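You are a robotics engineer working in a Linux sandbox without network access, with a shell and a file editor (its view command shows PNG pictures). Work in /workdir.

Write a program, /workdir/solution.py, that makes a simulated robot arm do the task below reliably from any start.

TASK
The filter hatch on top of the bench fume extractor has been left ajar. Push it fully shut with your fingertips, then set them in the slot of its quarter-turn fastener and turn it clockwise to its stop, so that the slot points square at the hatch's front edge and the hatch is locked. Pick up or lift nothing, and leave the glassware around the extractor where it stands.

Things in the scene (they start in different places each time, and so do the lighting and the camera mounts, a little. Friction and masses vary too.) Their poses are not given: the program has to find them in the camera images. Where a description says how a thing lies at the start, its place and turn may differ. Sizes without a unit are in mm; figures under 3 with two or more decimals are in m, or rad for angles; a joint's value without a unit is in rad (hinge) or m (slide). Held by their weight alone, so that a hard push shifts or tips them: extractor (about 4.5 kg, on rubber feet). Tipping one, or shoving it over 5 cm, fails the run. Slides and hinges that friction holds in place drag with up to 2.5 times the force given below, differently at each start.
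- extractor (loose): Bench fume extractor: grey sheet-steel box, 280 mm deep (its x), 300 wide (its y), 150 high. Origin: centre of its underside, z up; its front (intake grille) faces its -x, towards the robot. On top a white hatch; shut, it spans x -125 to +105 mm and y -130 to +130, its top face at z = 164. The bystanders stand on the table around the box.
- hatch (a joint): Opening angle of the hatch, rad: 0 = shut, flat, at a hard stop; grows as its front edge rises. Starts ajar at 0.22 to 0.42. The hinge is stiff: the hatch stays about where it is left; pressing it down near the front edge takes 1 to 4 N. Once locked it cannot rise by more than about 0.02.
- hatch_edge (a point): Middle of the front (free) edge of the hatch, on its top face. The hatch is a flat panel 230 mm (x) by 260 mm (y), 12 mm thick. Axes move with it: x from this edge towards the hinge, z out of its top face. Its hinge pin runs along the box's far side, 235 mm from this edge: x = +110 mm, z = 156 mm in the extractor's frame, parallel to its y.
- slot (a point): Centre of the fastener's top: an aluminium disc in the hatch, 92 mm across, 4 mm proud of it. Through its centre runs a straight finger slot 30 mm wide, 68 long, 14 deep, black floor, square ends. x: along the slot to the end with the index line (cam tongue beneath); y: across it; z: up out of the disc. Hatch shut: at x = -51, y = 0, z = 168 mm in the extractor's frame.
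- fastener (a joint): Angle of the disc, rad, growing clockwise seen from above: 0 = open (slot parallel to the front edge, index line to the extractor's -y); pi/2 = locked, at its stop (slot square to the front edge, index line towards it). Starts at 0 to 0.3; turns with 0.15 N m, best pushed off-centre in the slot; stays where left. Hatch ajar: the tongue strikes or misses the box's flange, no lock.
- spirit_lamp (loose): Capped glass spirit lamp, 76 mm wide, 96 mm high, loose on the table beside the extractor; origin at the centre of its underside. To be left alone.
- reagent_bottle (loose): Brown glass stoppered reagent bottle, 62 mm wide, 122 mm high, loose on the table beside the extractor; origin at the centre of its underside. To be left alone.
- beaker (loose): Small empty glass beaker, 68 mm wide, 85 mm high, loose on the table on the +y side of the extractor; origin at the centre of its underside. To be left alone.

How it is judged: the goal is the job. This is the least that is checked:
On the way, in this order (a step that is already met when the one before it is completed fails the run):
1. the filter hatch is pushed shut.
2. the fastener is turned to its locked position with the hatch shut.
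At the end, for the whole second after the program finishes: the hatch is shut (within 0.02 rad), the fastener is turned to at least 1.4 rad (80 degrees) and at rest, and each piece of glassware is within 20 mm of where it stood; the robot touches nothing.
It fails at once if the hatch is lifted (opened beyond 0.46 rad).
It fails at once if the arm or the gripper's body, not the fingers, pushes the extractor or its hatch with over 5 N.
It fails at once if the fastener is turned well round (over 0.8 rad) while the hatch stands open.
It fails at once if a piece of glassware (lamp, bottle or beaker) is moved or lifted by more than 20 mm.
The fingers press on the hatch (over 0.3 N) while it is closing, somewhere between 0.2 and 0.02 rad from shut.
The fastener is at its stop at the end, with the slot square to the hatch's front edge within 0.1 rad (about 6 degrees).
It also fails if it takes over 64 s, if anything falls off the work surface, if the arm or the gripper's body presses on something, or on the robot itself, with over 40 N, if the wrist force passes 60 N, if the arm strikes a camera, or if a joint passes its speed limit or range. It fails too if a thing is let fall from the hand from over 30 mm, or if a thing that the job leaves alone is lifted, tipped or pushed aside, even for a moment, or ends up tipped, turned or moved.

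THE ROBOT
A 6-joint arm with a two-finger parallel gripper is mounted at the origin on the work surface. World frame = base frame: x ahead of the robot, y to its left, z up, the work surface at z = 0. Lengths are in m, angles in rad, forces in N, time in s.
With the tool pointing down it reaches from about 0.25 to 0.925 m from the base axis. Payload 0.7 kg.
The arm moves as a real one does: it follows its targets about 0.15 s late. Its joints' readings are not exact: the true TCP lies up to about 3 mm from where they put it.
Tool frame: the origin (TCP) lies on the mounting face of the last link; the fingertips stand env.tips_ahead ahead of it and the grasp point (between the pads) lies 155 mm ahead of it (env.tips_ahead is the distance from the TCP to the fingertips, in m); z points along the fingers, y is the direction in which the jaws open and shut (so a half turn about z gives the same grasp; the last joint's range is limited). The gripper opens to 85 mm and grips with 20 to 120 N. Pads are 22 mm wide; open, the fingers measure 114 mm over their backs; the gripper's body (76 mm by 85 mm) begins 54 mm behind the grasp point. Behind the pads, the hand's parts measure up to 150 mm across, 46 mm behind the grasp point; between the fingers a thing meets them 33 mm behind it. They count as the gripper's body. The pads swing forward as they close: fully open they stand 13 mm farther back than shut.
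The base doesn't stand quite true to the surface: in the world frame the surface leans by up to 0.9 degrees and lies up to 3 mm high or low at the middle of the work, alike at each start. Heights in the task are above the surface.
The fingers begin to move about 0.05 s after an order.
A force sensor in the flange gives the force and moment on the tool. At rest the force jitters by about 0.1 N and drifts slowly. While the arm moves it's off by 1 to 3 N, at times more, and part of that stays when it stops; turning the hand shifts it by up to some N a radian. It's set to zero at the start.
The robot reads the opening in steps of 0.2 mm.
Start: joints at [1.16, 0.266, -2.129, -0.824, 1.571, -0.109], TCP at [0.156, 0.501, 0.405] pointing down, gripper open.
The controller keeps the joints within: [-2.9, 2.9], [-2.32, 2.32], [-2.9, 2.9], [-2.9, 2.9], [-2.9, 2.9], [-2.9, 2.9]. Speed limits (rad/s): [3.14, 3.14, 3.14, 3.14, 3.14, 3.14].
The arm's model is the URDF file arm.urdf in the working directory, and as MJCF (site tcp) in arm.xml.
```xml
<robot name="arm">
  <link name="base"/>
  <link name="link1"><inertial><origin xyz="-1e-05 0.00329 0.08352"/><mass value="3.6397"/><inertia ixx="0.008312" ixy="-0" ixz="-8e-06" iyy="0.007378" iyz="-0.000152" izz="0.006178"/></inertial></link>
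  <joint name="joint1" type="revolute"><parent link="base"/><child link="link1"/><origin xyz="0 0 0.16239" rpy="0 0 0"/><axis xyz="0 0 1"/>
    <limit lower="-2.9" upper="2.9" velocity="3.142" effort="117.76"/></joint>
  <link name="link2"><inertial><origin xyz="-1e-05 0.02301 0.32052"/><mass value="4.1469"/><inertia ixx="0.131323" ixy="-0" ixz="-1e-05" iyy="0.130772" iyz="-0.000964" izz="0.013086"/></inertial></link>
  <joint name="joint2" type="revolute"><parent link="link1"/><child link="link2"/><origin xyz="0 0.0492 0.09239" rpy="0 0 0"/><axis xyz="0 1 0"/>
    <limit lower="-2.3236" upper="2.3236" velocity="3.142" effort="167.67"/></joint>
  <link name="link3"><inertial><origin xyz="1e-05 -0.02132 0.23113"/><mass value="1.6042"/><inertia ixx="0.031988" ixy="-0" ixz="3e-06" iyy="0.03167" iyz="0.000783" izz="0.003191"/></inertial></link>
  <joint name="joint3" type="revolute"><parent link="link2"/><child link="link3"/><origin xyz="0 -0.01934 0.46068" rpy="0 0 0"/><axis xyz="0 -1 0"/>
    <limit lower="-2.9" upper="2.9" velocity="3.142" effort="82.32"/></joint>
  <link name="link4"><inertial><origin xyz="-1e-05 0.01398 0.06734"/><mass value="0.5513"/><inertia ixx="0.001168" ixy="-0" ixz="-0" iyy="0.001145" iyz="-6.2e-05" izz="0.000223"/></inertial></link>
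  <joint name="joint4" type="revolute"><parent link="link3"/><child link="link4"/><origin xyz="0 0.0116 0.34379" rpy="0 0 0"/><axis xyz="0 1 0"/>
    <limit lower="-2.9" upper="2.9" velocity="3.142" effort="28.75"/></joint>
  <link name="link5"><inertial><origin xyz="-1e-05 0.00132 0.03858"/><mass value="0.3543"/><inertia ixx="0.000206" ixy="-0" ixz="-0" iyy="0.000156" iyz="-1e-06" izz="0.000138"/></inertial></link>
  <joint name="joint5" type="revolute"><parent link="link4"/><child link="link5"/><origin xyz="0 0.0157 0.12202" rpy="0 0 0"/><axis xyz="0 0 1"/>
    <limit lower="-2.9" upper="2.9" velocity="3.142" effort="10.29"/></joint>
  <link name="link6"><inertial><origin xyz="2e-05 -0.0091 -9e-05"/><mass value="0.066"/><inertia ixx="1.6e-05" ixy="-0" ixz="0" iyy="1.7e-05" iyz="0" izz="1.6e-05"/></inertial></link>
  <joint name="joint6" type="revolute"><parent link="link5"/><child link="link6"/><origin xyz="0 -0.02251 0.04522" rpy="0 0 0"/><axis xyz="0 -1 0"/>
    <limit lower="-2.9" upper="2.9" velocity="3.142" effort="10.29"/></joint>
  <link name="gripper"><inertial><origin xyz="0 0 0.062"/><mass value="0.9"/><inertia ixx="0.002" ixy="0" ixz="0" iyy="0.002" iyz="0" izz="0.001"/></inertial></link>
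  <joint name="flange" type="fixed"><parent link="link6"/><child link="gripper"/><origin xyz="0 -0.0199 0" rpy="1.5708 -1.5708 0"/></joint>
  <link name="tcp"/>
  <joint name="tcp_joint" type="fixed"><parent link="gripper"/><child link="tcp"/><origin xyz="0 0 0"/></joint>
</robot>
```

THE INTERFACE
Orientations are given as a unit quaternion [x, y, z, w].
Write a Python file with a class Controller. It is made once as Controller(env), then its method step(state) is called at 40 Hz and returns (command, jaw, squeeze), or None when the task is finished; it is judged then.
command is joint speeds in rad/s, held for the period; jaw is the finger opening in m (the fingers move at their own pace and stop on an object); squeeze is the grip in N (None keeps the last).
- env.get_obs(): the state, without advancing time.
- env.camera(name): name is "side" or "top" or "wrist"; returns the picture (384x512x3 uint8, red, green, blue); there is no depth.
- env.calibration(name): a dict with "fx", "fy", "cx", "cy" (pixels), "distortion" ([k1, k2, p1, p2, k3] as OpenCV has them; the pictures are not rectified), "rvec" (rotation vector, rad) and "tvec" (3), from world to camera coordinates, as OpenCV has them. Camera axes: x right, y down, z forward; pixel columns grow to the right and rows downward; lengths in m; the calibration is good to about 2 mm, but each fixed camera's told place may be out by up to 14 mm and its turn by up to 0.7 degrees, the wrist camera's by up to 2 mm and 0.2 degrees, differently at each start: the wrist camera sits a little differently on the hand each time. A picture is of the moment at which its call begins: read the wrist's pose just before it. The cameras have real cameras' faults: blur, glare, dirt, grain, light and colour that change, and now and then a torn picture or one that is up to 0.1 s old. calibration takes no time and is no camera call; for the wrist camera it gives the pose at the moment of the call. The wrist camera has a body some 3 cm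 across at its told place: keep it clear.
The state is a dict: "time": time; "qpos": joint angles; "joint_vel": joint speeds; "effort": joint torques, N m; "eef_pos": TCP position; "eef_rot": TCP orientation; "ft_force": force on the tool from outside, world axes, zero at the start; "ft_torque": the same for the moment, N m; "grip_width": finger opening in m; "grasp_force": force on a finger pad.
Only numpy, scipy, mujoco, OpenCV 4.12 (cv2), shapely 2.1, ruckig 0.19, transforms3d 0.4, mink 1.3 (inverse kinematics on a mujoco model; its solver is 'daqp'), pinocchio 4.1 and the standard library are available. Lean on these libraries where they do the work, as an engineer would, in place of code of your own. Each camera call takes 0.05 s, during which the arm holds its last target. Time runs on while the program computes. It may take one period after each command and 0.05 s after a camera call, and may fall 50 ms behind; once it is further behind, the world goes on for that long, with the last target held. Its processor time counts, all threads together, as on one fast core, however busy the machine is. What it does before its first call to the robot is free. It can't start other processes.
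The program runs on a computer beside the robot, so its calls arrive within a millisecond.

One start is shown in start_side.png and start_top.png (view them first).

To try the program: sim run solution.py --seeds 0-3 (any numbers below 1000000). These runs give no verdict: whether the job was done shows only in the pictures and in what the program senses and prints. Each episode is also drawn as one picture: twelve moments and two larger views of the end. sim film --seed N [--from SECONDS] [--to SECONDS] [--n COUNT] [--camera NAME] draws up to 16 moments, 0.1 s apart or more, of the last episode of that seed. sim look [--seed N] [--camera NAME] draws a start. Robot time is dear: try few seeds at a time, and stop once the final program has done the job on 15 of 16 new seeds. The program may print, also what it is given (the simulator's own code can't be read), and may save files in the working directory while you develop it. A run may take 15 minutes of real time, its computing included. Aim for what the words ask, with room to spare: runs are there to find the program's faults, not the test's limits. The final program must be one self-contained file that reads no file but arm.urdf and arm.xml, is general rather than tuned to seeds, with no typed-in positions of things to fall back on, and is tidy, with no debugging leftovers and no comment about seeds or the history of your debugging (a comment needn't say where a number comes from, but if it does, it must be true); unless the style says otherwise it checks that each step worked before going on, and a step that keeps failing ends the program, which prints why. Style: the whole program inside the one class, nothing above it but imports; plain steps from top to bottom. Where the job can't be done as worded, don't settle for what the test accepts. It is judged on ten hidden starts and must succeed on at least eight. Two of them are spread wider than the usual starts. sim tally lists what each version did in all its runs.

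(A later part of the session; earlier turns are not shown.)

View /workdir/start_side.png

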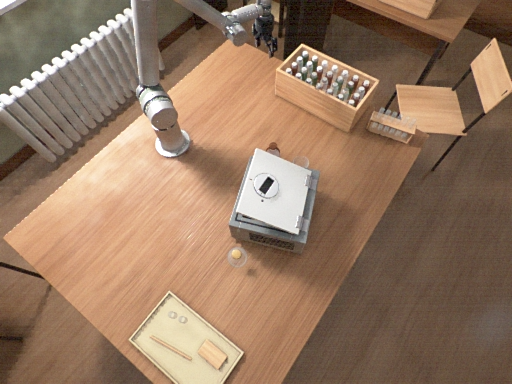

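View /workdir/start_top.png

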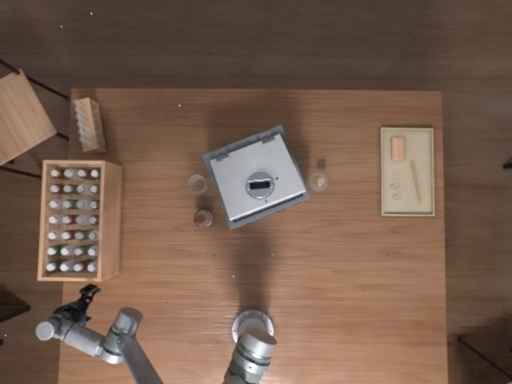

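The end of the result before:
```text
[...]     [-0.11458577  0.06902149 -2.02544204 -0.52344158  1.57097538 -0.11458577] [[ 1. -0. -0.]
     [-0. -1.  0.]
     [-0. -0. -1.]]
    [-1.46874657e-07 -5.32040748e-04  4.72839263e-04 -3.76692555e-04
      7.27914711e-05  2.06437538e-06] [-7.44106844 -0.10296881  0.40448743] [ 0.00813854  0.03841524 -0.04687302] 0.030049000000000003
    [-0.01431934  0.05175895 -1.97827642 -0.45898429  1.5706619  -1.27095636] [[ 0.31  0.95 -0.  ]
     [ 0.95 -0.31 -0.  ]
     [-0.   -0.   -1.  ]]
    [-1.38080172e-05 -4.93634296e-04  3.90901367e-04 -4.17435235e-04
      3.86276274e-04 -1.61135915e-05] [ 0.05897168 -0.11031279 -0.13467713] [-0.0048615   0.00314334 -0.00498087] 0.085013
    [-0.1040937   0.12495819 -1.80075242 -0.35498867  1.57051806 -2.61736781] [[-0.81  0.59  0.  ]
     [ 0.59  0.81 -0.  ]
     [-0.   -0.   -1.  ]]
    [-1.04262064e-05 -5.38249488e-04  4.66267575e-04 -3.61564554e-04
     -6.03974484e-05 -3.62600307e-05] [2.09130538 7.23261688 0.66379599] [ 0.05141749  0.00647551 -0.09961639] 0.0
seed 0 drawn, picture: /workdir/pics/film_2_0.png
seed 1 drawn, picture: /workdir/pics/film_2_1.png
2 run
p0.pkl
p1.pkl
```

```bash
cd /workdir; python3 -c "
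import cv2,numpy as np,pickle
rows=[]
for k in (0,1):
    r=pickle.load(open(f'd/p{k}.pkl','rb')); rows.append(np.hstack([x[3][...,::-1] for x in r[3:]]))
cv2.imwrite('m.png',np.vstack(rows))"
```

View /workdir/m.png

View /workdir/pics/film_2_0.png

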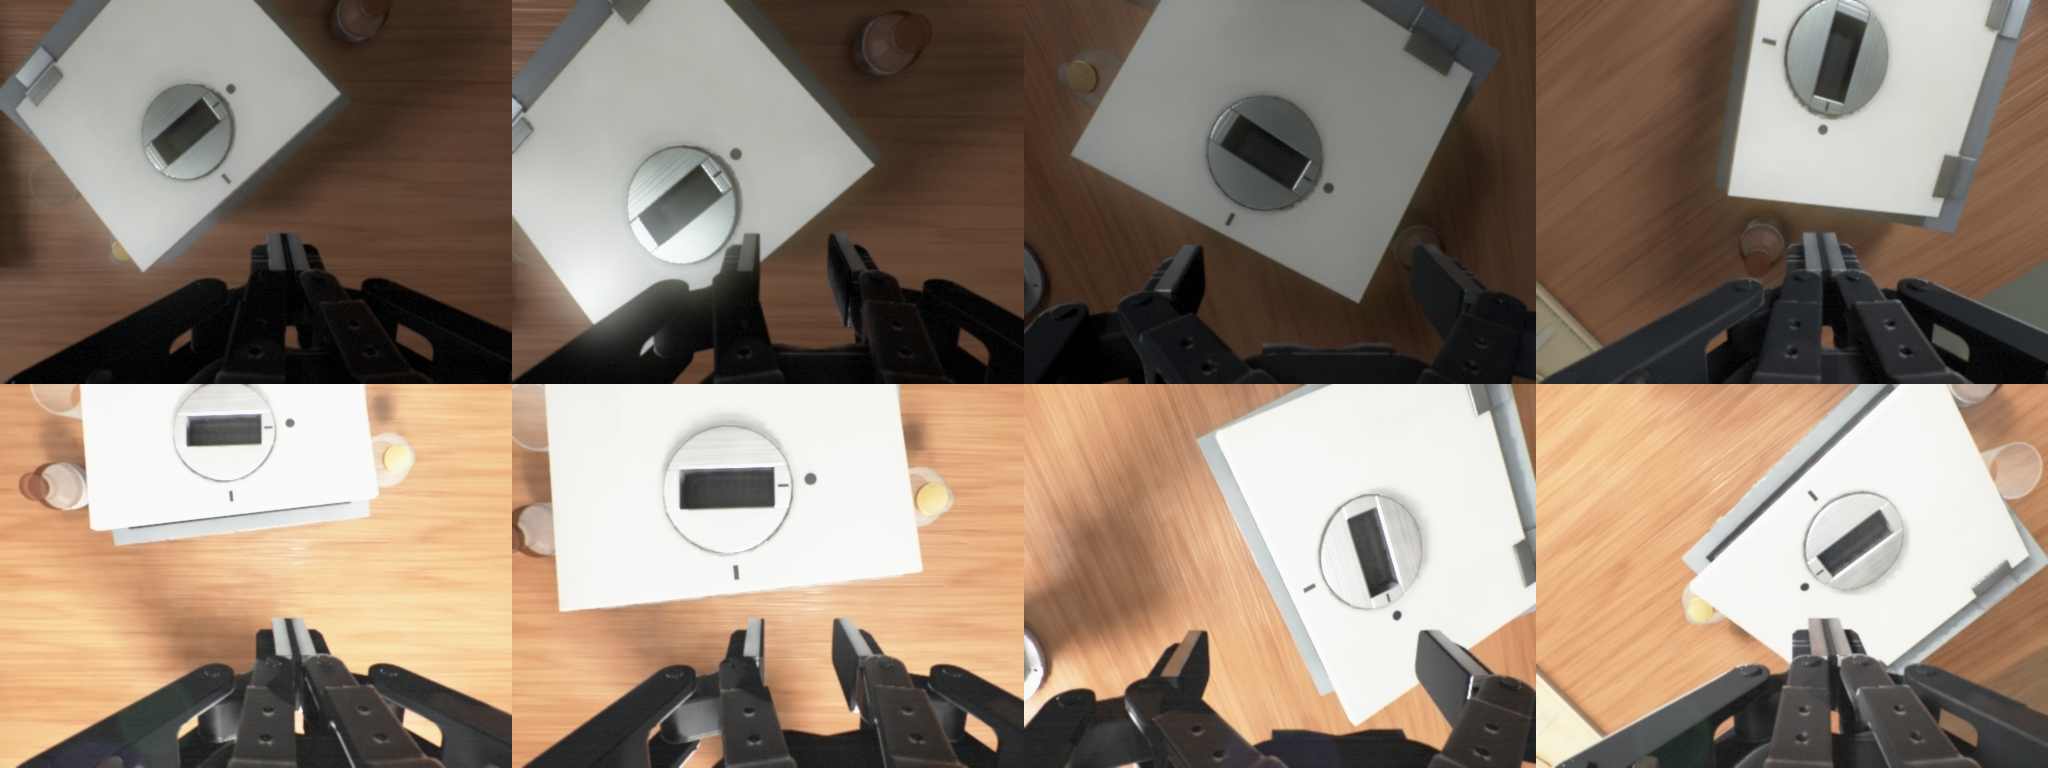

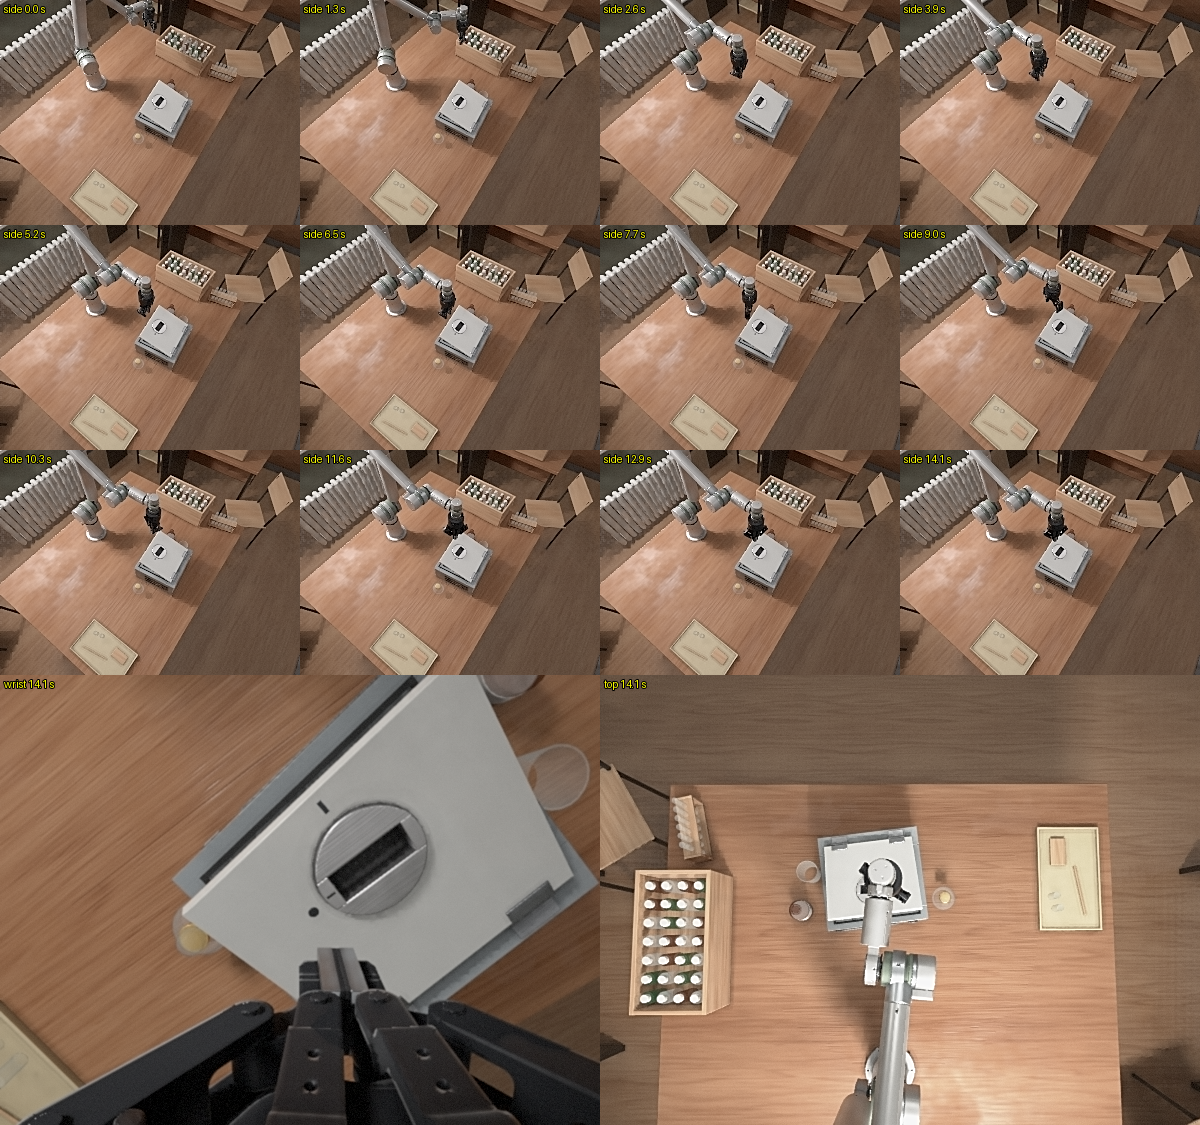

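```bash
cd /workdir; python3 -c "
import cv2,numpy as np,pickle
r0=pickle.load(open('d/p0.pkl','rb'));r1=pickle.load(open('d/p1.pkl','rb'))
def c(im,x,y): return cv2.resize(im[y-80:y+80,x-80:x+80,::-1],None,fx=3.2,fy=3.2,interpolation=cv2.INTER_CUBIC)
a=[c(r0[3][3],188,132),c(r0[4][3],172,205),c(r0[5][3],240,152),c(r1[4][3],216,105),c(r1[5][3],347,168),c(r1[3][3],288,280)]
cv2.imwrite('m.png',np.vstack([np.hstack(a[:3]),np.hstack(a[3:])]))"
for s in $(seq 7 18); do sim look --seed $s --camera top; done >/dev/null; ls pics
```

View /workdir/m.png

```text
film_2_0.png
film_2_1.png
look_1.png
look_10.png
look_11.png
look_12.png
look_13.png
look_14.png
look_15.png
look_16.png
look_17.png
look_18.png
look_19.png
look_2.png
look_3.png
look_4.png
look_5.png
look_6.png
look_7.png
look_8.png
look_9.png
```

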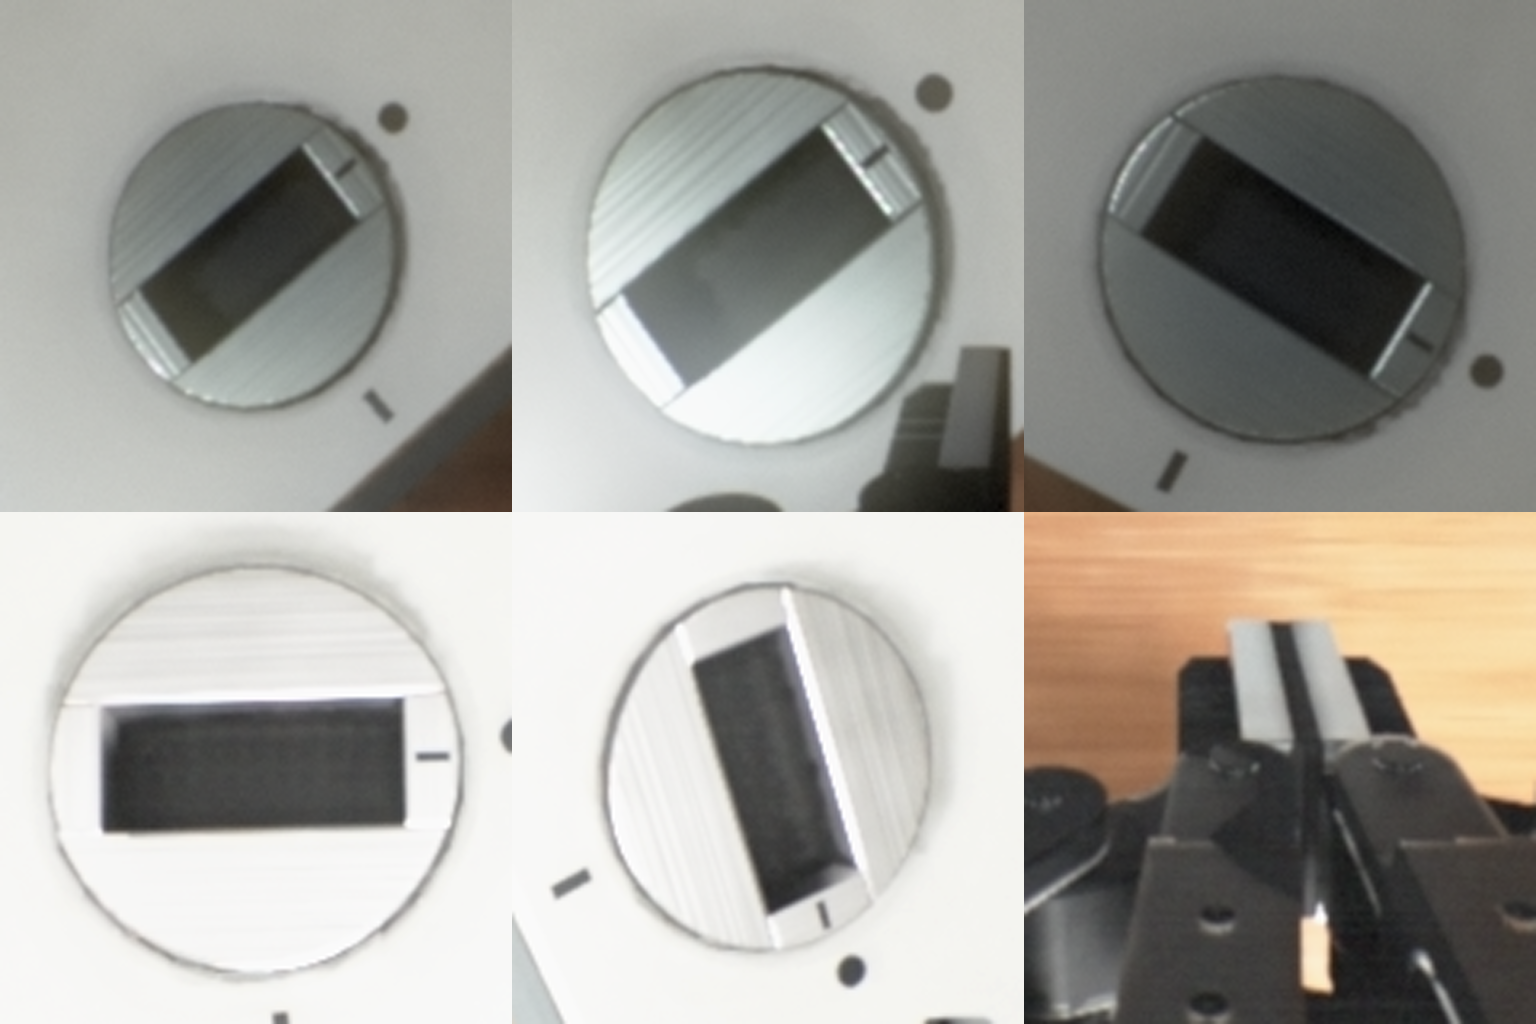

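```bash
cd /workdir; cat > solution.py <<'E'
import cv2
import mink
import mujoco
import numpy as np
import ruckig
from scipy.optimize import differential_evolution, least_squares
from scipy.spatial.transform import Rotation


class Controller:
    """Pushes the extractor's hatch shut and locks its quarter-turn fastener.

    The job is the generator run(); each value it yields is one period's joint speeds.
    The hand always points down, so its pose is [x, y, z, heading], taken at the shut fingertips.
    What the cameras find is kept in the vector `scene`, indexed by the names below.
    """

    # The extractor's pose, its two joints, and the error in the wrist camera's told place.
    X, Y, Z, YAW, ROLL, HATCH, DISC, CAM_X, CAM_Y = range(9)

    # The extractor, in its own frame with the hatch shut.
    HINGE = np.array([0.110, 0.0, 0.156])
    SLOT = np.array([-0.051, 0.0, 0.168])
    FRONT, BACK, HALF_WIDTH, TOP = -0.125, 0.105, 0.130, 0.164
    SLOT_LENGTH, SLOT_WIDTH, SLOT_DEPTH = 0.068, 0.030, 0.014
    PRESS_SPOT = np.array([-0.090, 0.075, TOP])  # near the front edge, clear of the disc
    AJAR, UNLOCKED, LOCKED = (0.22, 0.42), (0.0, 0.3), np.pi / 2

    DT = 1 / 40
    JAW_OPEN, JAW_IN_SLOT = 0.085, 0.032
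    PLAY = 0.17  # how far the fingers turn in the slot before they meet its walls
    TRIES = 3

    def __init__(self, env):
        self.env = env
        self.arm = mink.Configuration(mujoco.MjModel.from_xml_path("arm.xml"))
        self.tcp_task = mink.FrameTask("tcp", "site", position_cost=1.0, orientation_cost=0.5)
        self.limits = [mink.ConfigurationLimit(self.arm.model)]
        self.state = env.get_obs()
        self.arm.update(np.array(self.state["qpos"]))
        x_axis = Rotation.from_quat(self.state["eef_rot"]).apply([1.0, 0.0, 0.0])
        self.target = np.append(self.tips(), np.arctan2(x_axis[1], x_axis[0]))
        self.jaw = self.JAW_OPEN
        self.scene = None
        self.job = self.run()

    def step(self, state):
        self.state = state
        speeds = next(self.job, None)
        return None if speeds is None else (speeds, self.jaw, None)

    # ------------------------------------------------------------------ the job

    def run(self):
        try:
            yield from self.attempt("find the extractor", self.find_extractor)
            yield from self.attempt("measure the hatch", self.measure_hatch)
            yield from self.attempt("shut the hatch", self.shut_hatch)
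            yield from self.attempt("lock the fastener", self.lock_fastener)
            print("Done: the hatch is shut and locked.")
        except RuntimeError as error:
            print(f"Stopped: {error}.")
            yield from self.rise_to(self.target[2] + 0.04)

    def attempt(self, name, action):
        """Repeats an action, which returns None or what went wrong, until it works."""
        for _ in range(self.TRIES):
            fault = yield from action()
            if fault is None:
                return
            print(f"Trying to {name}: {fault}.")
        raise RuntimeError(f"could not {name} in {self.TRIES} tries: {fault}")

    def find_extractor(self):
        """Searches all places within reach for the hatch, in a fixed camera's picture."""
        x, y = np.mgrid[0.2:0.9:0.01, -0.6:0.6:0.01].reshape(2, -1)
        near = (np.hypot(x, y) > 0.3) & (np.hypot(x, y) < 0.9)
        scenes = np.zeros((near.sum(), 9))
        scenes[:, self.X], scenes[:, self.Y] = x[near], y[near]
        scenes[:, self.HATCH], scenes[:, self.DISC] = np.mean(self.AJAR), np.mean(self.UNLOCKED)
        for camera in ("top", "side"):
            view = yield from self.photograph(camera)
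            best = 0.0
            for yaw in np.arange(-1.5, 1.55, 0.1):
                scenes[:, self.YAW] = yaw
                scores = self.contrast(view, scenes, gap=0.011, count=4)
                if scores.max() > best:
                    best, self.scene = scores.max(), scenes[scores.argmax()].copy()
            if best > 0.7:
                return None
        return "nothing in the fixed cameras' pictures looks like the hatch"

    def measure_hatch(self):
        """Looks at the whole hatch with the wrist camera, for its place and opening."""
        self.jaw = self.JAW_OPEN
        yield from self.rise_to(0.33)
        above = self.on_hatch(np.array([-0.040, 0.0, self.TOP]), 0.0) + [0.0, 0.0, 0.32]
        yield from self.move(above, self.scene[self.YAW])
        view = yield from self.photograph("wrist")
        guess = self.search(view, shift=0.045, twist=0.2, hatch=(0.0, 0.47), disc=(-0.1, 0.4))
        return self.fit([view], guess)

    def shut_hatch(self):
        """Presses the hatch down its arc with the shut fingers until it meets its stop."""
        lever = np.linalg.norm((self.PRESS_SPOT - self.HINGE)[[0, 2]])
        angle = self.scene[self.HATCH] + 0.025 / lever
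        self.jaw = 0.0
        yield from self.move(self.on_hatch(self.PRESS_SPOT, angle), self.scene[self.YAW])
        zero = yield from self.tare()

        # The hinge's drag is learnt on the way down; the stop is a clear rise above it.
        drags, stopped = [0.0], False
        while angle > -0.06 and not stopped:
            force = (self.wrench() - zero)[2]
            if angle > 0.05:
                drags.append(force)
            stopped = force > (18.0 if angle > 0.05 else np.median(drags[-30:]) + 6.0)
            angle -= np.interp(angle, [0.035, 0.09], [0.004, 0.030]) / lever * self.DT
            yield self.servo(self.on_hatch(self.PRESS_SPOT, angle), self.target[3])
        height = self.tips()[2] - self.on_hatch(self.PRESS_SPOT, 0.0)[2]
        yield from self.rise_to(self.target[2] + 0.05)
        if not stopped:
            return "no stop was felt"
        if abs(height) > 0.010:
            yield from self.measure_hatch()
            return f"the fingers stopped {1000 * height:.0f} mm from the shut height"

        self.scene[self.HATCH] = 0.0
        self.scene[self.Z] += height
        self.touched_top = self.on_hatch(self.PRESS_SPOT, 0.0)[2]
        fault = yield from self.measure_slot()
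        if fault is None and self.scene[self.HATCH] > 0.04:
            fault = f"it still stands {self.scene[self.HATCH]:.2f} rad open"
        return fault

    def measure_slot(self):
        """Looks at the slot from both ends of the coming turn, the hand on the disc's axis.

        The two views cancel the error in the camera's mount. The swing between them also
        records how the force sensor's zero shifts as the hand turns.
        """
        self.jaw = self.JAW_OPEN
        above = self.on_hatch(self.SLOT, 0.0) + [0.0, 0.0, 0.10]
        yield from self.move(above, self.slot_heading(self.LOCKED + self.PLAY))
        views = [(yield from self.photograph("wrist"))]
        self.zeros = []
        for speeds in self.move(above, self.slot_heading(0.0), spin=0.8):
            self.zeros.append(np.append(self.heading(), self.wrench()))
            yield speeds
        views.append((yield from self.photograph("wrist")))
        return self.fit(views, self.search_nearby(views[-1]))

    def lock_fastener(self):
        """Sets the fingers in the slot, turns it to its stop, and looks at the result."""
        fault = yield from self.enter_slot()
        if fault is None:
            fault = yield from self.turn_to_stop()
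        yield from self.rise_to(self.touched_top + 0.02, speed=0.04)
        yield from self.rise_to(self.touched_top + 0.10)
        self.jaw = self.JAW_OPEN
        fault = fault or (yield from self.check_lock())
        if fault is not None:
            yield from self.attempt("measure the slot", self.measure_slot)
            if self.scene[self.HATCH] > 0.04:
                raise RuntimeError("the hatch has come open again")
        return fault

    def enter_slot(self):
        """Lowers the fingers, spread along the slot, to its floor and lifts them just off it."""
        self.jaw = self.JAW_IN_SLOT
        rim = self.touched_top + self.SLOT[2] - self.TOP
        x, y, _ = self.on_hatch(self.SLOT, self.scene[self.HATCH])
        heading = self.slot_heading(self.scene[self.DISC])
        yield from self.move([x, y, rim + 0.008], heading)
        zero = yield from self.tare()
        while (self.wrench() - zero)[2] < 4.0:
            if self.target[2] < rim - self.SLOT_DEPTH - 0.008:
                return "the slot's floor was not felt"
            yield self.servo(self.target[:3] - [0.0, 0.0, 0.007 * self.DT], heading)
        z = self.tips()[2]
        if rim - z < 0.7 * self.SLOT_DEPTH:
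            return f"the fingers went only {1000 * (rim - z):.0f} mm into the slot"
        yield from self.move([x, y, z + 0.0035], heading)
        return None

    def turn_to_stop(self):
        """Turns clockwise until the torque rises well above the drag, then unloads the fingers."""
        centre = self.target[:3].copy()
        end = self.slot_heading(self.LOCKED + self.PLAY)
        zero = (yield from self.tare()) - self.free_wrench()
        drags, stopped, rate = [0.0], False, 0.0
        while self.target[3] > end - 0.2 and not stopped:
            load = self.wrench() - self.free_wrench() - zero
            left = self.target[3] - end
            if left > 0.12:
                drags.append(load[5])
            stopped = load[5] > (0.9 if left > 0.12 else np.median(drags[-30:]) + 0.35)
            side = np.linalg.norm(load[:2])
            if side > 25.0:
                break
            # Giving way to a side force keeps the hand on the disc's axis.
            give = 0.0006 * max(side - 3.0, 0.0) * load[:2] / max(side, 3.0)
            place = self.target[:3] + np.append(give, 0.0) * self.DT
            place = np.clip(place, centre - 0.005, centre + 0.005)
            rate = min(rate + 1.0 * self.DT, np.interp(left, [0.08, 0.3], [0.07, 0.45]))
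            yield self.servo(place, self.target[3] - rate * self.DT)
        yield from self.move(self.target[:3], self.heading() + 0.7 * self.PLAY, spin=0.5)
        return None if stopped else "the fastener's stop was not felt"

    def check_lock(self):
        """Confirms with the wrist camera that the slot is square to the front edge."""
        view = yield from self.photograph("wrist")
        fault = self.fit([view], self.search_nearby(view))
        if fault is None and abs(self.scene[self.DISC] - self.LOCKED) > 0.04:
            fault = f"it stands at {self.scene[self.DISC]:.2f} rad"
        if fault is None and self.scene[self.HATCH] > 0.04:
            fault = "the hatch is not shut"
        return fault

    # ------------------------------------------------------------------ motion and touch

    def servo(self, place, heading):
        """Joint speeds that bring the arm's target to this hand pose in one period."""
        self.target = np.append(place, heading)
        down = mink.SO3.from_rpy_radians(np.pi, 0.0, heading)
        tcp = self.target[:3] + [0.0, 0.0, self.env.tips_ahead]
        self.tcp_task.set_target(mink.SE3.from_rotation_and_translation(down, tcp))
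        speeds = mink.solve_ik(self.arm, [self.tcp_task], self.DT, "daqp", 1e-6, limits=self.limits)
        speeds /= max(1.0, np.abs(speeds).max() / 2.2)
        self.arm.integrate_inplace(speeds, self.DT)
        return speeds

    def move(self, place, heading, speed=0.3, spin=1.3):
        """Moves the hand in a straight line, and gives up if it runs down onto something."""
        plan, path = ruckig.InputParameter(4), ruckig.Trajectory(4)
        plan.current_position, plan.target_position = self.target, np.append(place, heading)
        plan.max_velocity = [speed, speed, speed, spin]
        plan.max_acceleration, plan.max_jerk = [0.8, 0.8, 0.8, 3.0], [5.0, 5.0, 5.0, 20.0]
        plan.synchronization = ruckig.Synchronization.Phase
        ruckig.Ruckig(4).calculate(plan, path)
        start = self.wrench()[2]
        for time in np.arange(self.DT, path.duration + self.DT, self.DT):
            pose = path.at_time(min(time, path.duration))[0]
            if pose[2] < self.target[2] and self.wrench()[2] - start > 15.0:
                raise RuntimeError("the hand ran into something")
            yield self.servo(pose[:3], pose[3])

    def rise_to(self, height, speed=0.3):
        if self.target[2] < height:
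            yield from self.move([*self.target[:2], height], self.target[3], speed)

    def wait(self, seconds):
        for _ in range(round(seconds / self.DT)):
            yield self.servo(self.target[:3], self.target[3])

    def tare(self):
        """Lets the arm settle and returns the force sensor's mean reading."""
        yield from self.wait(0.4)
        readings = []
        for speeds in self.wait(0.2):
            yield speeds
            readings.append(self.wrench())
        return np.mean(readings, axis=0)

    def wrench(self):
        return np.concatenate([self.state["ft_force"], self.state["ft_torque"]])

    def free_wrench(self):
        """What the force sensor read at the present heading with the hand in the air."""
        zeros = np.array(self.zeros)
        curve = np.polynomial.polynomial.polyfit(zeros[:, 0], zeros[:, 1:], 2)
        return np.polynomial.polynomial.polyval(self.heading(), curve)

    def tips(self):
        return np.array(self.state["eef_pos"]) - [0.0, 0.0, self.env.tips_ahead]

    def heading(self):
        """The hand's measured heading, unwrapped: with the hand down it is joint 1 less joint 6."""
        return self.state["qpos"][0] - self.state["qpos"][5]

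    def slot_heading(self, disc):
        """The heading that lines the jaws up with the slot at this disc angle.

        Of the two that do, it is the one that keeps the last joint within range over the turn.
        """
        x, y, _ = self.on_hatch(self.SLOT, 0.0)
        flip = np.arctan2(y, x) - self.scene[self.YAW] > 0.7
        return self.scene[self.YAW] - disc + (np.pi if flip else 0.0)

    # ------------------------------------------------------------------ the extractor's shape

    def on_hatch(self, point, angle):
        """Where a point of the hatch lies in the world when the hatch is open by this angle."""
        scene = self.scene.copy()
        scene[self.HATCH] = angle
        return self.to_world(scene, point[None])[0]

    def to_world(self, scene, points):
        opened = Rotation.from_euler("y", scene[self.HATCH]).apply(points - self.HINGE) + self.HINGE
        return Rotation.from_euler("xz", scene[[self.ROLL, self.YAW]]).apply(opened) + scene[:3]

    def edges(self, scene, count):
        """World points on the hatch's outline and the slot's rim, and the way to their dark side.

        The first half lie on the outline, which leaves out the hinges; the second on the rim.
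        """
        along, one = np.linspace(-0.85, 0.85, count), np.ones(count)
        square = np.column_stack([np.r_[-one, one, along, along], np.r_[along, along, -one, one],
                                  np.zeros(4 * count)])
        outward = np.trunc(square)
        outline = square * [(self.BACK - self.FRONT) / 2, self.HALF_WIDTH, 0.0]
        outline += [(self.BACK + self.FRONT) / 2, 0.0, self.TOP]
        outline[count:2 * count, 1] *= 0.4
        turn = Rotation.from_euler("z", -scene[self.DISC])
        rim = turn.apply(square * [self.SLOT_WIDTH / 2, self.SLOT_LENGTH / 2, 0.0]) + self.SLOT
        points = np.vstack([outline, rim])
        darkward = np.vstack([outward, -turn.apply(outward)])
        world, beyond = np.split(self.to_world(scene, np.vstack([points, points + darkward])), 2)
        return world, beyond - world

    # ------------------------------------------------------------------ vision

    def photograph(self, camera):
        """A rectified median of three still pictures, in blue, where the hatch stands out most."""
        yield from self.wait(0.5 if camera == "wrist" else self.DT)
        lens = self.env.calibration(camera)
        matrix = np.array([[lens["fx"], 0, lens["cx"]], [0, lens["fy"], lens["cy"]], [0, 0, 1]])
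        blue = np.median([self.env.camera(camera)[:, :, 2] for _ in range(3)], axis=0)
        image = cv2.undistort(blue.astype(np.float32), matrix, np.array(lens["distortion"]))
        clear = np.zeros(image.shape, np.float32)
        clear[6:-6, 6:-6] = 1.0
        if camera == "wrist":  # the open fingers and the palm
            clear[236:, :190] = clear[236:, 378:] = clear[325:] = 0.0
        return {"image": cv2.GaussianBlur(image, (0, 0), 0.8), "clear": clear, "matrix": matrix,
                "rotation": Rotation.from_rotvec(lens["rvec"]).as_matrix(),
                "shift": np.array(lens["tvec"])}

    def project(self, view, scene, points):
        shift = view["shift"] + [scene[self.CAM_X], scene[self.CAM_Y], 0.0]
        rays = points @ (view["matrix"] @ view["rotation"]).T + view["matrix"] @ shift
        return rays[..., :2] / rays[..., 2:]

    @staticmethod
    def sample(image, pixels):
        return cv2.remap(image, np.atleast_3d(pixels).astype(np.float32), None, cv2.INTER_LINEAR)

    def contrast(self, view, scenes, gap, count):
        """Scores scenes that differ only in place: 1 if every edge has its light and dark side."""
        points, darkward = self.edges(scenes[0], count)
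        points = points + (scenes[:, None, :3] - scenes[0, :3])
        light = self.project(view, scenes[0], points - gap * darkward)
        dark = self.project(view, scenes[0], points + gap * darkward)
        ratio = (self.sample(view["image"], light) + 10) / (self.sample(view["image"], dark) + 10)
        seen = self.sample(view["clear"], light) * self.sample(view["clear"], dark)
        return np.mean(seen * np.tanh(np.log(ratio) / 0.2), axis=1)

    def search(self, view, shift, twist, hatch, disc):
        """The scene near the present one that best matches a picture, to a few millimetres."""
        free = [self.X, self.Y, self.YAW, self.HATCH, self.DISC]
        bounds = [(self.scene[i] - reach, self.scene[i] + reach)
                  for i, reach in zip(free, (shift, shift, twist))] + [hatch, disc]
        scene = self.scene.copy()

        def cost(values):
            scene[free] = values
            return -sum(self.contrast(view, scene[None], gap, 6)[0] for gap in (0.003, 0.010))

        scene[free] = differential_evolution(cost, bounds, popsize=8, maxiter=40, polish=False).x
        return scene

    def search_nearby(self, view):
        return self.search(view, shift=0.012, twist=0.05, hatch=(-0.02, 0.15), disc=(-0.1, 1.7))

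    def find_edges(self, view, scene, reach):
        """For each model edge point in sight, the nearby light-to-dark step in the picture."""
        points, darkward = self.edges(scene, 16)
        pixels = self.project(view, scene, points)
        across = self.project(view, scene, points + 0.001 * darkward) - pixels
        across /= np.linalg.norm(across, axis=1, keepdims=True)
        offsets = np.arange(-reach, reach + 0.1, 0.25)
        lines = pixels[:, None] + offsets[None, :, None] * across[:, None]
        drop = (self.sample(view["image"], lines - across[:, None])
                - self.sample(view["image"], lines + across[:, None]))
        peak = drop.argmax(axis=1)
        in_sight = self.sample(view["clear"], lines).min(axis=1) > 0.99
        found = in_sight & (drop.max(axis=1) > 4.0) & (peak > 0) & (peak < len(offsets) - 1)
        return pixels + offsets[peak, None] * across, across, found, in_sight

    def fit(self, views, scene):
        """Fits the scene to the edges in wrist pictures, and keeps it if they agree with it."""
        expected = [self.Z, self.ROLL, self.CAM_X, self.CAM_Y]
        spread = np.array([0.0005, 0.004, 0.001, 0.001])
        prior = self.scene[expected]

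        def misses(scene):
            points, _ = self.edges(scene, 16)
            return np.array([np.sum((self.project(view, scene, points) - at) * way, axis=1)
                             for view, at, way in zip(views, spots, across)])

        def residuals(scene):
            robust = np.arctan(misses(scene)[found])
            return np.append(robust, (scene[expected] - prior) / spread)

        for reach in (7, 4, 3):
            steps = [self.find_edges(view, scene, reach) for view in views]
            spots, across, found, in_sight = map(np.array, zip(*steps))
            scene = least_squares(residuals, scene, x_scale="jac", max_nfev=15).x
        agree = found & (np.abs(misses(scene)) < 1.5)
        for name, hits, seen in zip(("outline", "slot"), np.hsplit(agree, 2), np.hsplit(in_sight, 2)):
            if hits.sum() < max(0.6 * seen.sum(), 12):
                return f"only {hits.sum()} of {seen.sum()} points of the {name} match the picture"
        self.scene = scene
        return None
E
cat > off.py <<'E'
import pickle,numpy as np,cv2,glob,time
from solution import Controller
class Env:
    tips_ahead=.1734
    def __init__(s,o): s.o=o
    def get_obs(s): return s.o
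    def calibration(s,n): return s.c
    def camera(s,n): return s.im
def drain(g):
    try:
        while True: next(g)
    except StopIteration as e: return e.value
def draw(c,v,sc):
    im=cv2.resize(cv2.cvtColor(v['image'].astype(np.uint8),8),None,fx=1,fy=1)
    for p in c.project(v,sc,c.edges(sc,16)[0]): cv2.circle(im,tuple((p*16).astype(int)),12,(0,0,255),-1,cv2.LINE_AA,4)
    return im
if __name__=='__main__':
  np.set_printoptions(precision=4,suppress=True,linewidth=150)
  r=pickle.load(open('d/p0.pkl','rb')); e=Env(r[0][1]); c=Controller(e); out=[]
  for i in list(range(1,7))+list(range(8,20)):
    e.c=r[0][2]; e.im=cv2.imread(f'pics/look_{i}.png')[...,::-1]; t=time.time()
    f=drain(c.find_extractor()); t=time.time()-t; v=drain(c.photograph('top'))
    print(i,f,c.scene[:4],c.contrast(v,c.scene[None],.011,4),t); out.append(draw(c,v,c.scene)[60:300,100:420])
  cv2.imwrite('m.png',np.vstack([np.hstack(out[i:i+6]) for i in (0,6,12)])); out=[]
  for k in (0,1):
    r=pickle.load(open(f'd/p{k}.pkl','rb'))
    for j in (1,0):
        e.c,e.im=r[j][2:]; f=drain(c.find_extractor()); print(r[j][0],f,c.scene)
    s0=c.scene.copy()
    for x in r[3:]:
        c.scene=s0.copy(); e.c,e.im=x[2:]; v=drain(c.photograph('wrist')); t=time.time()
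        g=c.search(v,.045,.2,(0,.47),(-.1,.4)); t1=time.time(); f=c.fit([v],g); print(g,f,'\n   ',c.scene,t1-t,time.time()-t1); out.append(draw(c,v,c.scene))
  cv2.imwrite('m2.png',np.vstack([np.hstack(out[:4]),np.hstack(out[4:])]))
E
OMP_NUM_THREADS=1 python3 off.py
```

```text
1 None [0.51 0.12 0.   0.7 ] [0.9285] 0.4735555648803711
2 None [0.57 0.07 0.   0.  ] [0.9704] 0.5671660900115967
3 None [ 0.51 -0.16  0.    0.  ] [0.9612] 0.5284779071807861
4 None [ 0.61  0.    0.   -0.4 ] [0.9325] 0.5024116039276123
5 None [ 0.55  0.18  0.   -0.4 ] [0.9534] 0.5095977783203125
6 None [ 0.58 -0.06  0.   -0.3 ] [0.971] 0.4989168643951416
8 None [ 0.5   0.12  0.   -0.6 ] [0.9667] 0.5070910453796387
9 None [0.54 0.17 0.   0.2 ] [0.9543] 0.47809553146362305
10 None [ 0.58 -0.01  0.    0.2 ] [0.9106] 0.5149803161621094
11 None [ 0.63 -0.09  0.   -0.5 ] [0.9802] 0.4804658889770508
12 None [ 0.6   0.09  0.   -0.5 ] [0.8515] 0.4858274459838867
13 None [ 0.57  0.11  0.   -0.4 ] [0.9468] 0.5025434494018555
14 None [0.55 0.11 0.   0.  ] [0.9276] 0.4940323829650879
15 None [0.54 0.07 0.   0.5 ] [0.977] 0.4768860340118408
16 None [ 0.53  0.12  0.   -0.7 ] [0.9562] 0.47940850257873535
17 None [ 0.51  0.    0.   -0.2 ] [0.9925] 0.5090272426605225
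18 None [ 0.6  -0.07  0.   -0.1 ] [0.9603] 0.513552188873291
19 None [ 0.61  0.12  0.   -0.7 ] [0.9471] 0.5463254451751709
side None [0.52 0.1  0.   0.8  0.   0.32 0.15 0.   0.  ]
top None [0.51 0.12 0.   0.7  0.   0.32 0.15 0.   0.  ]
[0.516  0.1089 0.     0.759  0.     0.2889 0.0497 0.     0.    ] None 
    [ 0.5157  0.1081 -0.0009  0.7468 -0.0053  0.2936  0.0694  0.     -0.0009] 0.28430676460266113 0.03902387619018555
[0.5172 0.1089 0.     0.7483 0.     0.2934 0.079  0.     0.    ] None 
    [ 0.5147  0.109  -0.001   0.7513 -0.0005  0.2993  0.0832  0.     -0.001 ] 0.3245837688446045 0.045642852783203125
[0.5138 0.1083 0.     0.7389 0.     0.2965 0.0429 0.     0.    ] None 
    [ 0.5156  0.1079 -0.0004  0.7447 -0.0025  0.2819  0.0634 -0.     -0.0004] 0.22962117195129395 0.040541648864746094
[0.5171 0.1077 0.     0.7741 0.     0.2803 0.1149 0.     0.    ] None 
    [ 0.5172  0.1066 -0.001   0.7464 -0.0022  0.2985  0.0698 -0.     -0.001 ] 0.32661914825439453 0.04054832458496094
side None [0.6  0.05 0.   0.1  0.   0.32 0.15 0.   0.  ]
top None [0.61 0.05 0.   0.1  0.   0.32 0.15 0.   0.  ]
[0.6006 0.046  0.     0.1112 0.     0.3225 0.0831 0.     0.    ] None 
    [ 0.6005  0.0458  0.0001  0.1168 -0.0001  0.3222  0.0978  0.      0.0001] 0.49830007553100586 0.06552839279174805
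[0.6016 0.0441 0.     0.0806 0.     0.3126 0.053  0.     0.    ] None 
    [ 0.6011  0.0461 -0.0002  0.1123  0.0006  0.3197  0.1037  0.     -0.0002] 0.27219057083129883 0.051003456115722656
[0.6    0.0477 0.     0.0908 0.     0.3358 0.0752 0.     0.    ] None 
    [0.6013 0.0462 0.     0.1136 0.0004 0.3161 0.0803 0.     0.    ] 0.48865175247192383 0.04661726951599121
[0.6016 0.047  0.     0.1141 0.     0.3301 0.1117 0.     0.    ] None 
    [ 0.6029  0.0466 -0.      0.1057 -0.0024  0.3177  0.088  -0.     -0.    ] 0.47534799575805664 0.050475358963012695
```

View /workdir/m.png

View /workdir/m2.png

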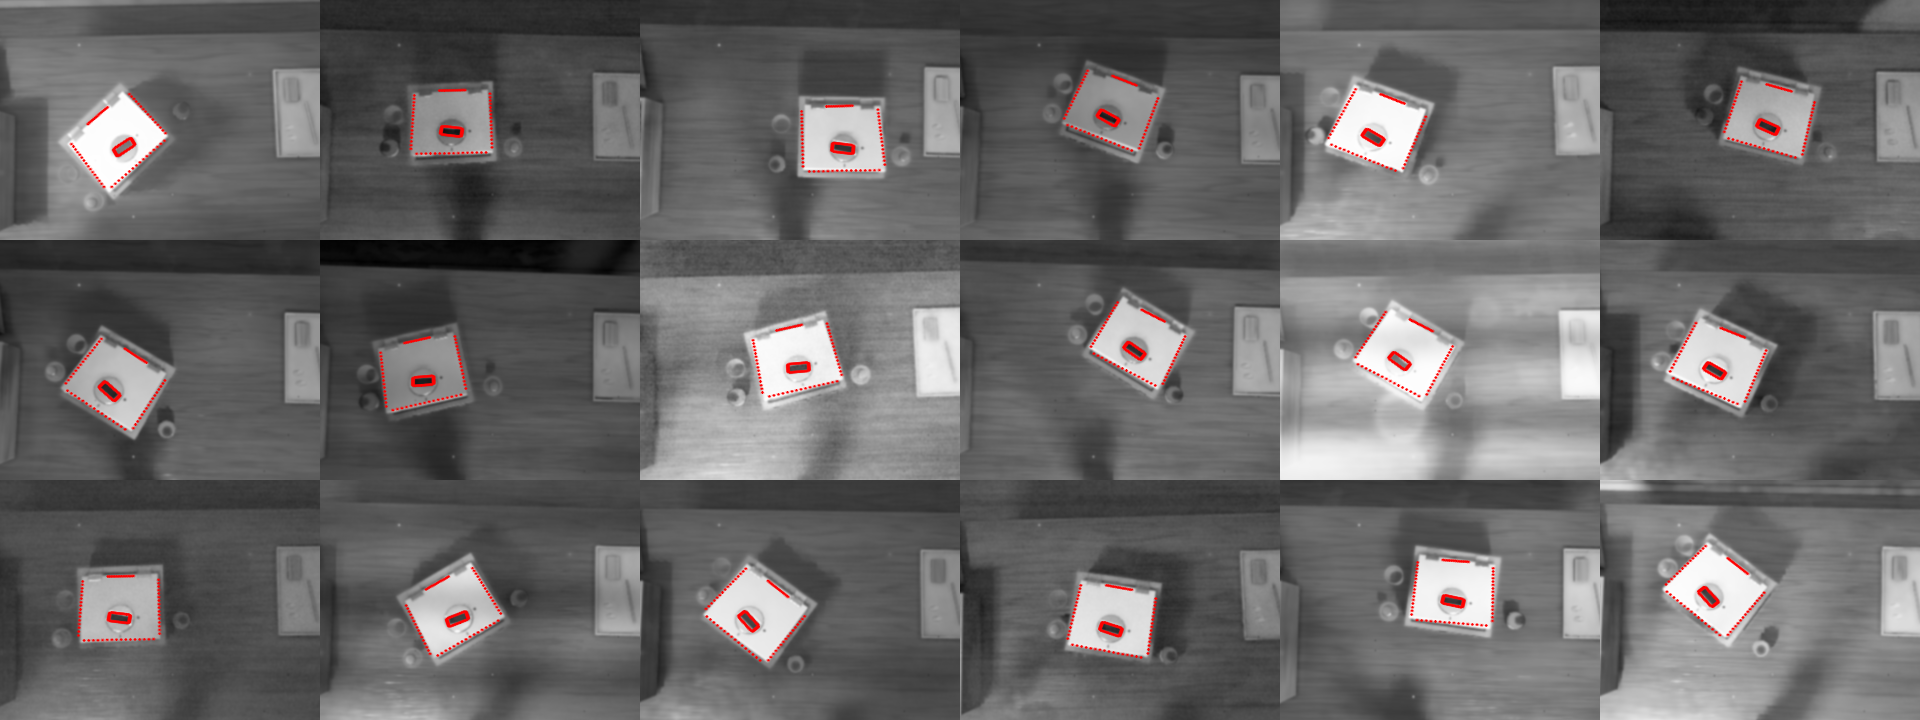

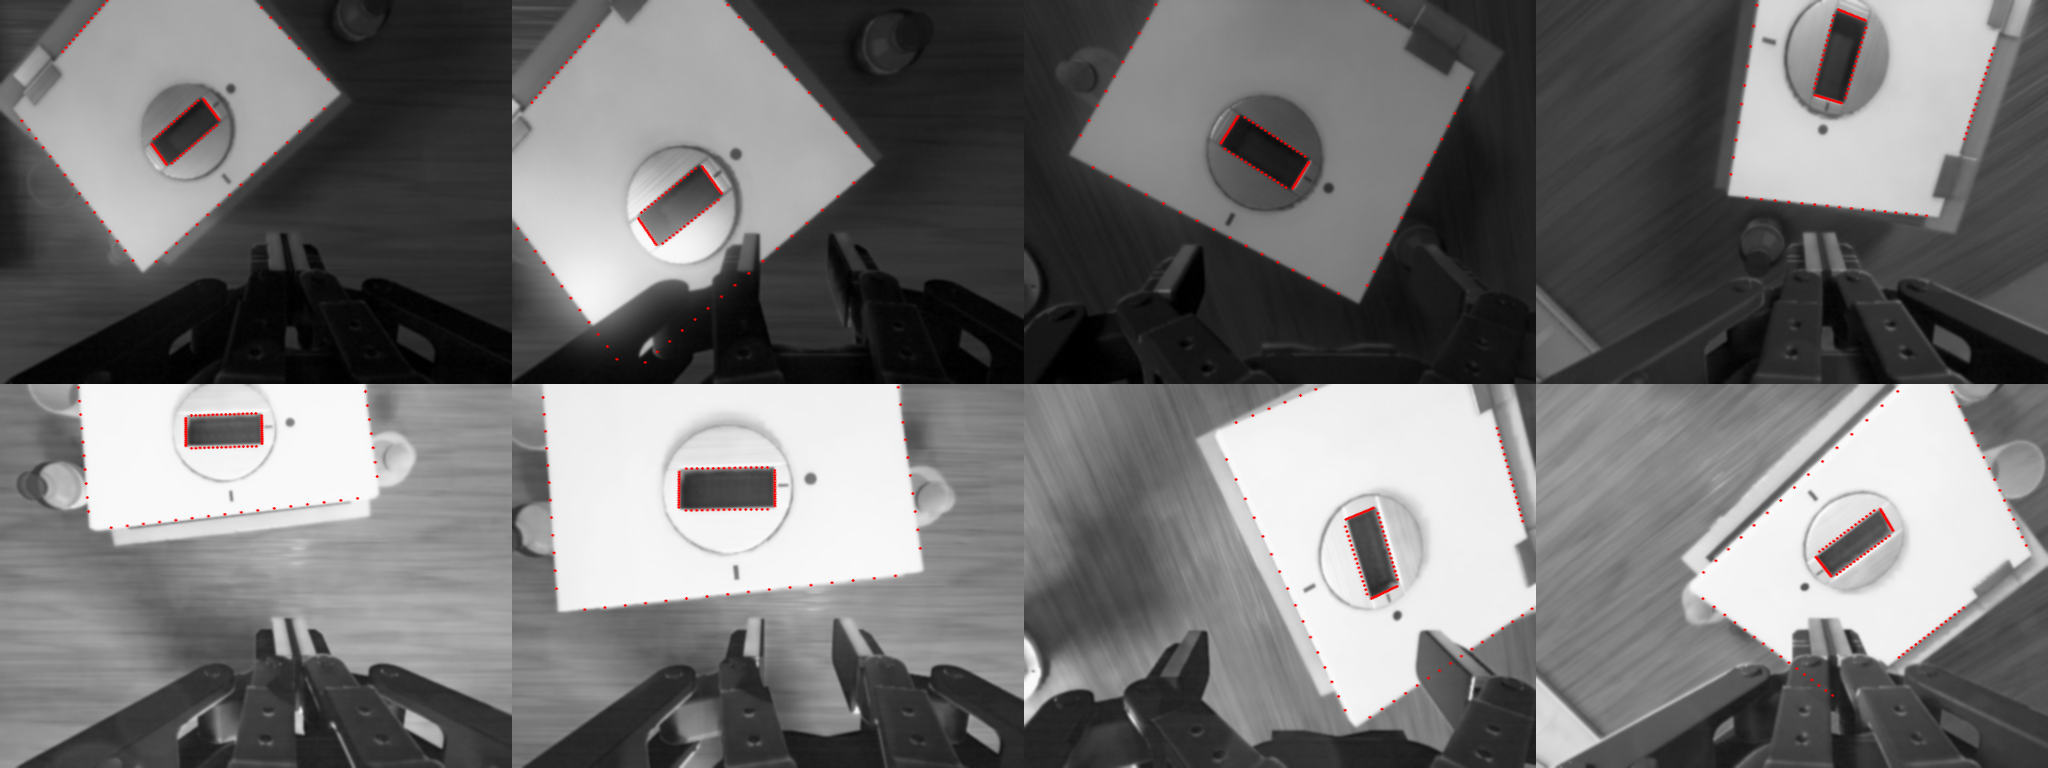

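```bash
cd /workdir; cat > wrap.txt <<'E'

import pickle,os,time as _t
Base=Controller
class Controller(Base):
    def __init__(s,env):
        s.log=[]; s.fits=[]; s.ph=''; super().__init__(env); np.set_printoptions(precision=4,suppress=True,linewidth=150)
    def step(s,st):
        r=super().step(st)
        g=s.job; names=[]
        while g is not None and getattr(g,'gi_frame',None): names.append(g.gi_code.co_name); g=g.gi_yieldfrom
        s.log.append((st['time'],'/'.join(names[2:]),s.target.copy(),s.tips(),s.heading(),s.wrench(),st['grip_width'],np.array(st['qpos'])))
        if r is None:
            n='d/r%d.pkl'%(_t.time()*1000%1e9); pickle.dump((s.log,s.fits),open(n,'wb')); print(n)
        return r
    def fit(s,views,scene):
        prior=s.scene.copy(); f=super().fit(views,scene); print('%.1f'%s.state['time'],'fit',s.scene,f,'slot',s.on_hatch(s.SLOT,s.scene[5]),getattr(s,'touched_top',None))
        s.fits.append((views,prior,scene,s.scene.copy())); return f
E
cat > plot.py <<'E'
import pickle,sys,numpy as np,cv2
from off import *
r=pickle.load(open('d/p0.pkl','rb')); c=Controller(Env(r[0][1]))
rows=[]
for n in sys.argv[1:]:
    log,fits=pickle.load(open(n,'rb'))
    ims=[draw(c,v,f[3]) for f in fits for v in f[0]][:4]
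    while len(ims)<4: ims.append(ims[0]*0)
    t=np.array([l[0] for l in log]); W=np.array([l[5] for l in log]); P=np.full((300,2048,3),255,np.uint8)
    for y in range(-20,21,5): cv2.line(P,(0,180-7*y),(2048,180-7*y),(225,225,225))
    for k,sc,col in((0,7,(0,0,255)),(1,7,(0,170,0)),(2,7,(255,0,0)),(5,140,(0,0,0))):
        cv2.polylines(P,[np.c_[t*2040/t[-1],180-sc*W[:,k]].astype(np.int32)],False,col,1,cv2.LINE_AA)
    last=''
    for i,l in enumerate(log):
        p=l[1].split('/')[-1]
        if p!=last: cv2.putText(P,p[:7],(int(l[0]*2040/t[-1]),12+12*(i%3)),0,.4,(0,0,0)); last=p
    rows+= [np.hstack(ims),P]
cv2.imwrite('m.png',np.vstack(rows))
E
cat solution.py wrap.txt > dev.py; sim run dev.py --seeds 0-1
```

```text
seed 0: ran (35.83 s, 1.13 s of it while the program computed)
  peaks (forces smoothed over 0.04 s; joint_speed as a share of its limit): {'wrist_N': 15.0, 'joint_speed': 0.37}
  printed:
    4.2 fit [ 0.6019  0.0474 -0.      0.1139  0.0004  0.316   0.0729  0.     -0.    ] None slot [0.5628 0.0428 0.2174] None
    18.9 fit [ 0.6022  0.0475 -0.0023  0.1123  0.0009 -0.0028  0.0909  0.0008  0.0008] None slot [0.5515 0.0416 0.1652] 0.16106216509632226
    34.2 fit [ 0.602   0.047  -0.002   0.1111  0.0007 -0.0098  1.5727  0.0008  0.0012] None slot [0.5512 0.0412 0.1644] 0.16106216509632226
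    Done: the hatch is shut and locked.
    d/r214711037.pkl
seed 1: ran (35.49 s, 1.14 s of it while the program computed)
  peaks (forces smoothed over 0.04 s; joint_speed as a share of its limit): {'wrist_N': 15.97, 'joint_speed': 0.39}
  printed:
    4.0 fit [ 0.5147  0.1083 -0.0006  0.7438 -0.0007  0.2864  0.0606 -0.     -0.0006] None slot [0.4844 0.0806 0.2124] None
    18.3 fit [ 0.5161  0.108  -0.0028  0.7428 -0.0025 -0.0011  0.0608 -0.0007  0.0005] None slot [0.4783 0.0739 0.165 ] 0.16080396182828638
    33.8 fit [ 0.5163  0.108  -0.0029  0.7437 -0.0023  0.0018  1.5699 -0.0007  0.0004] None slot [0.4785 0.0738 0.1654] 0.16080396182828638
    Done: the hatch is shut and locked.
    d/r214711920.pkl
seed 0 drawn, picture: /workdir/pics/film_4_0.png
seed 1 drawn, picture: /workdir/pics/film_4_1.png
2 run
```

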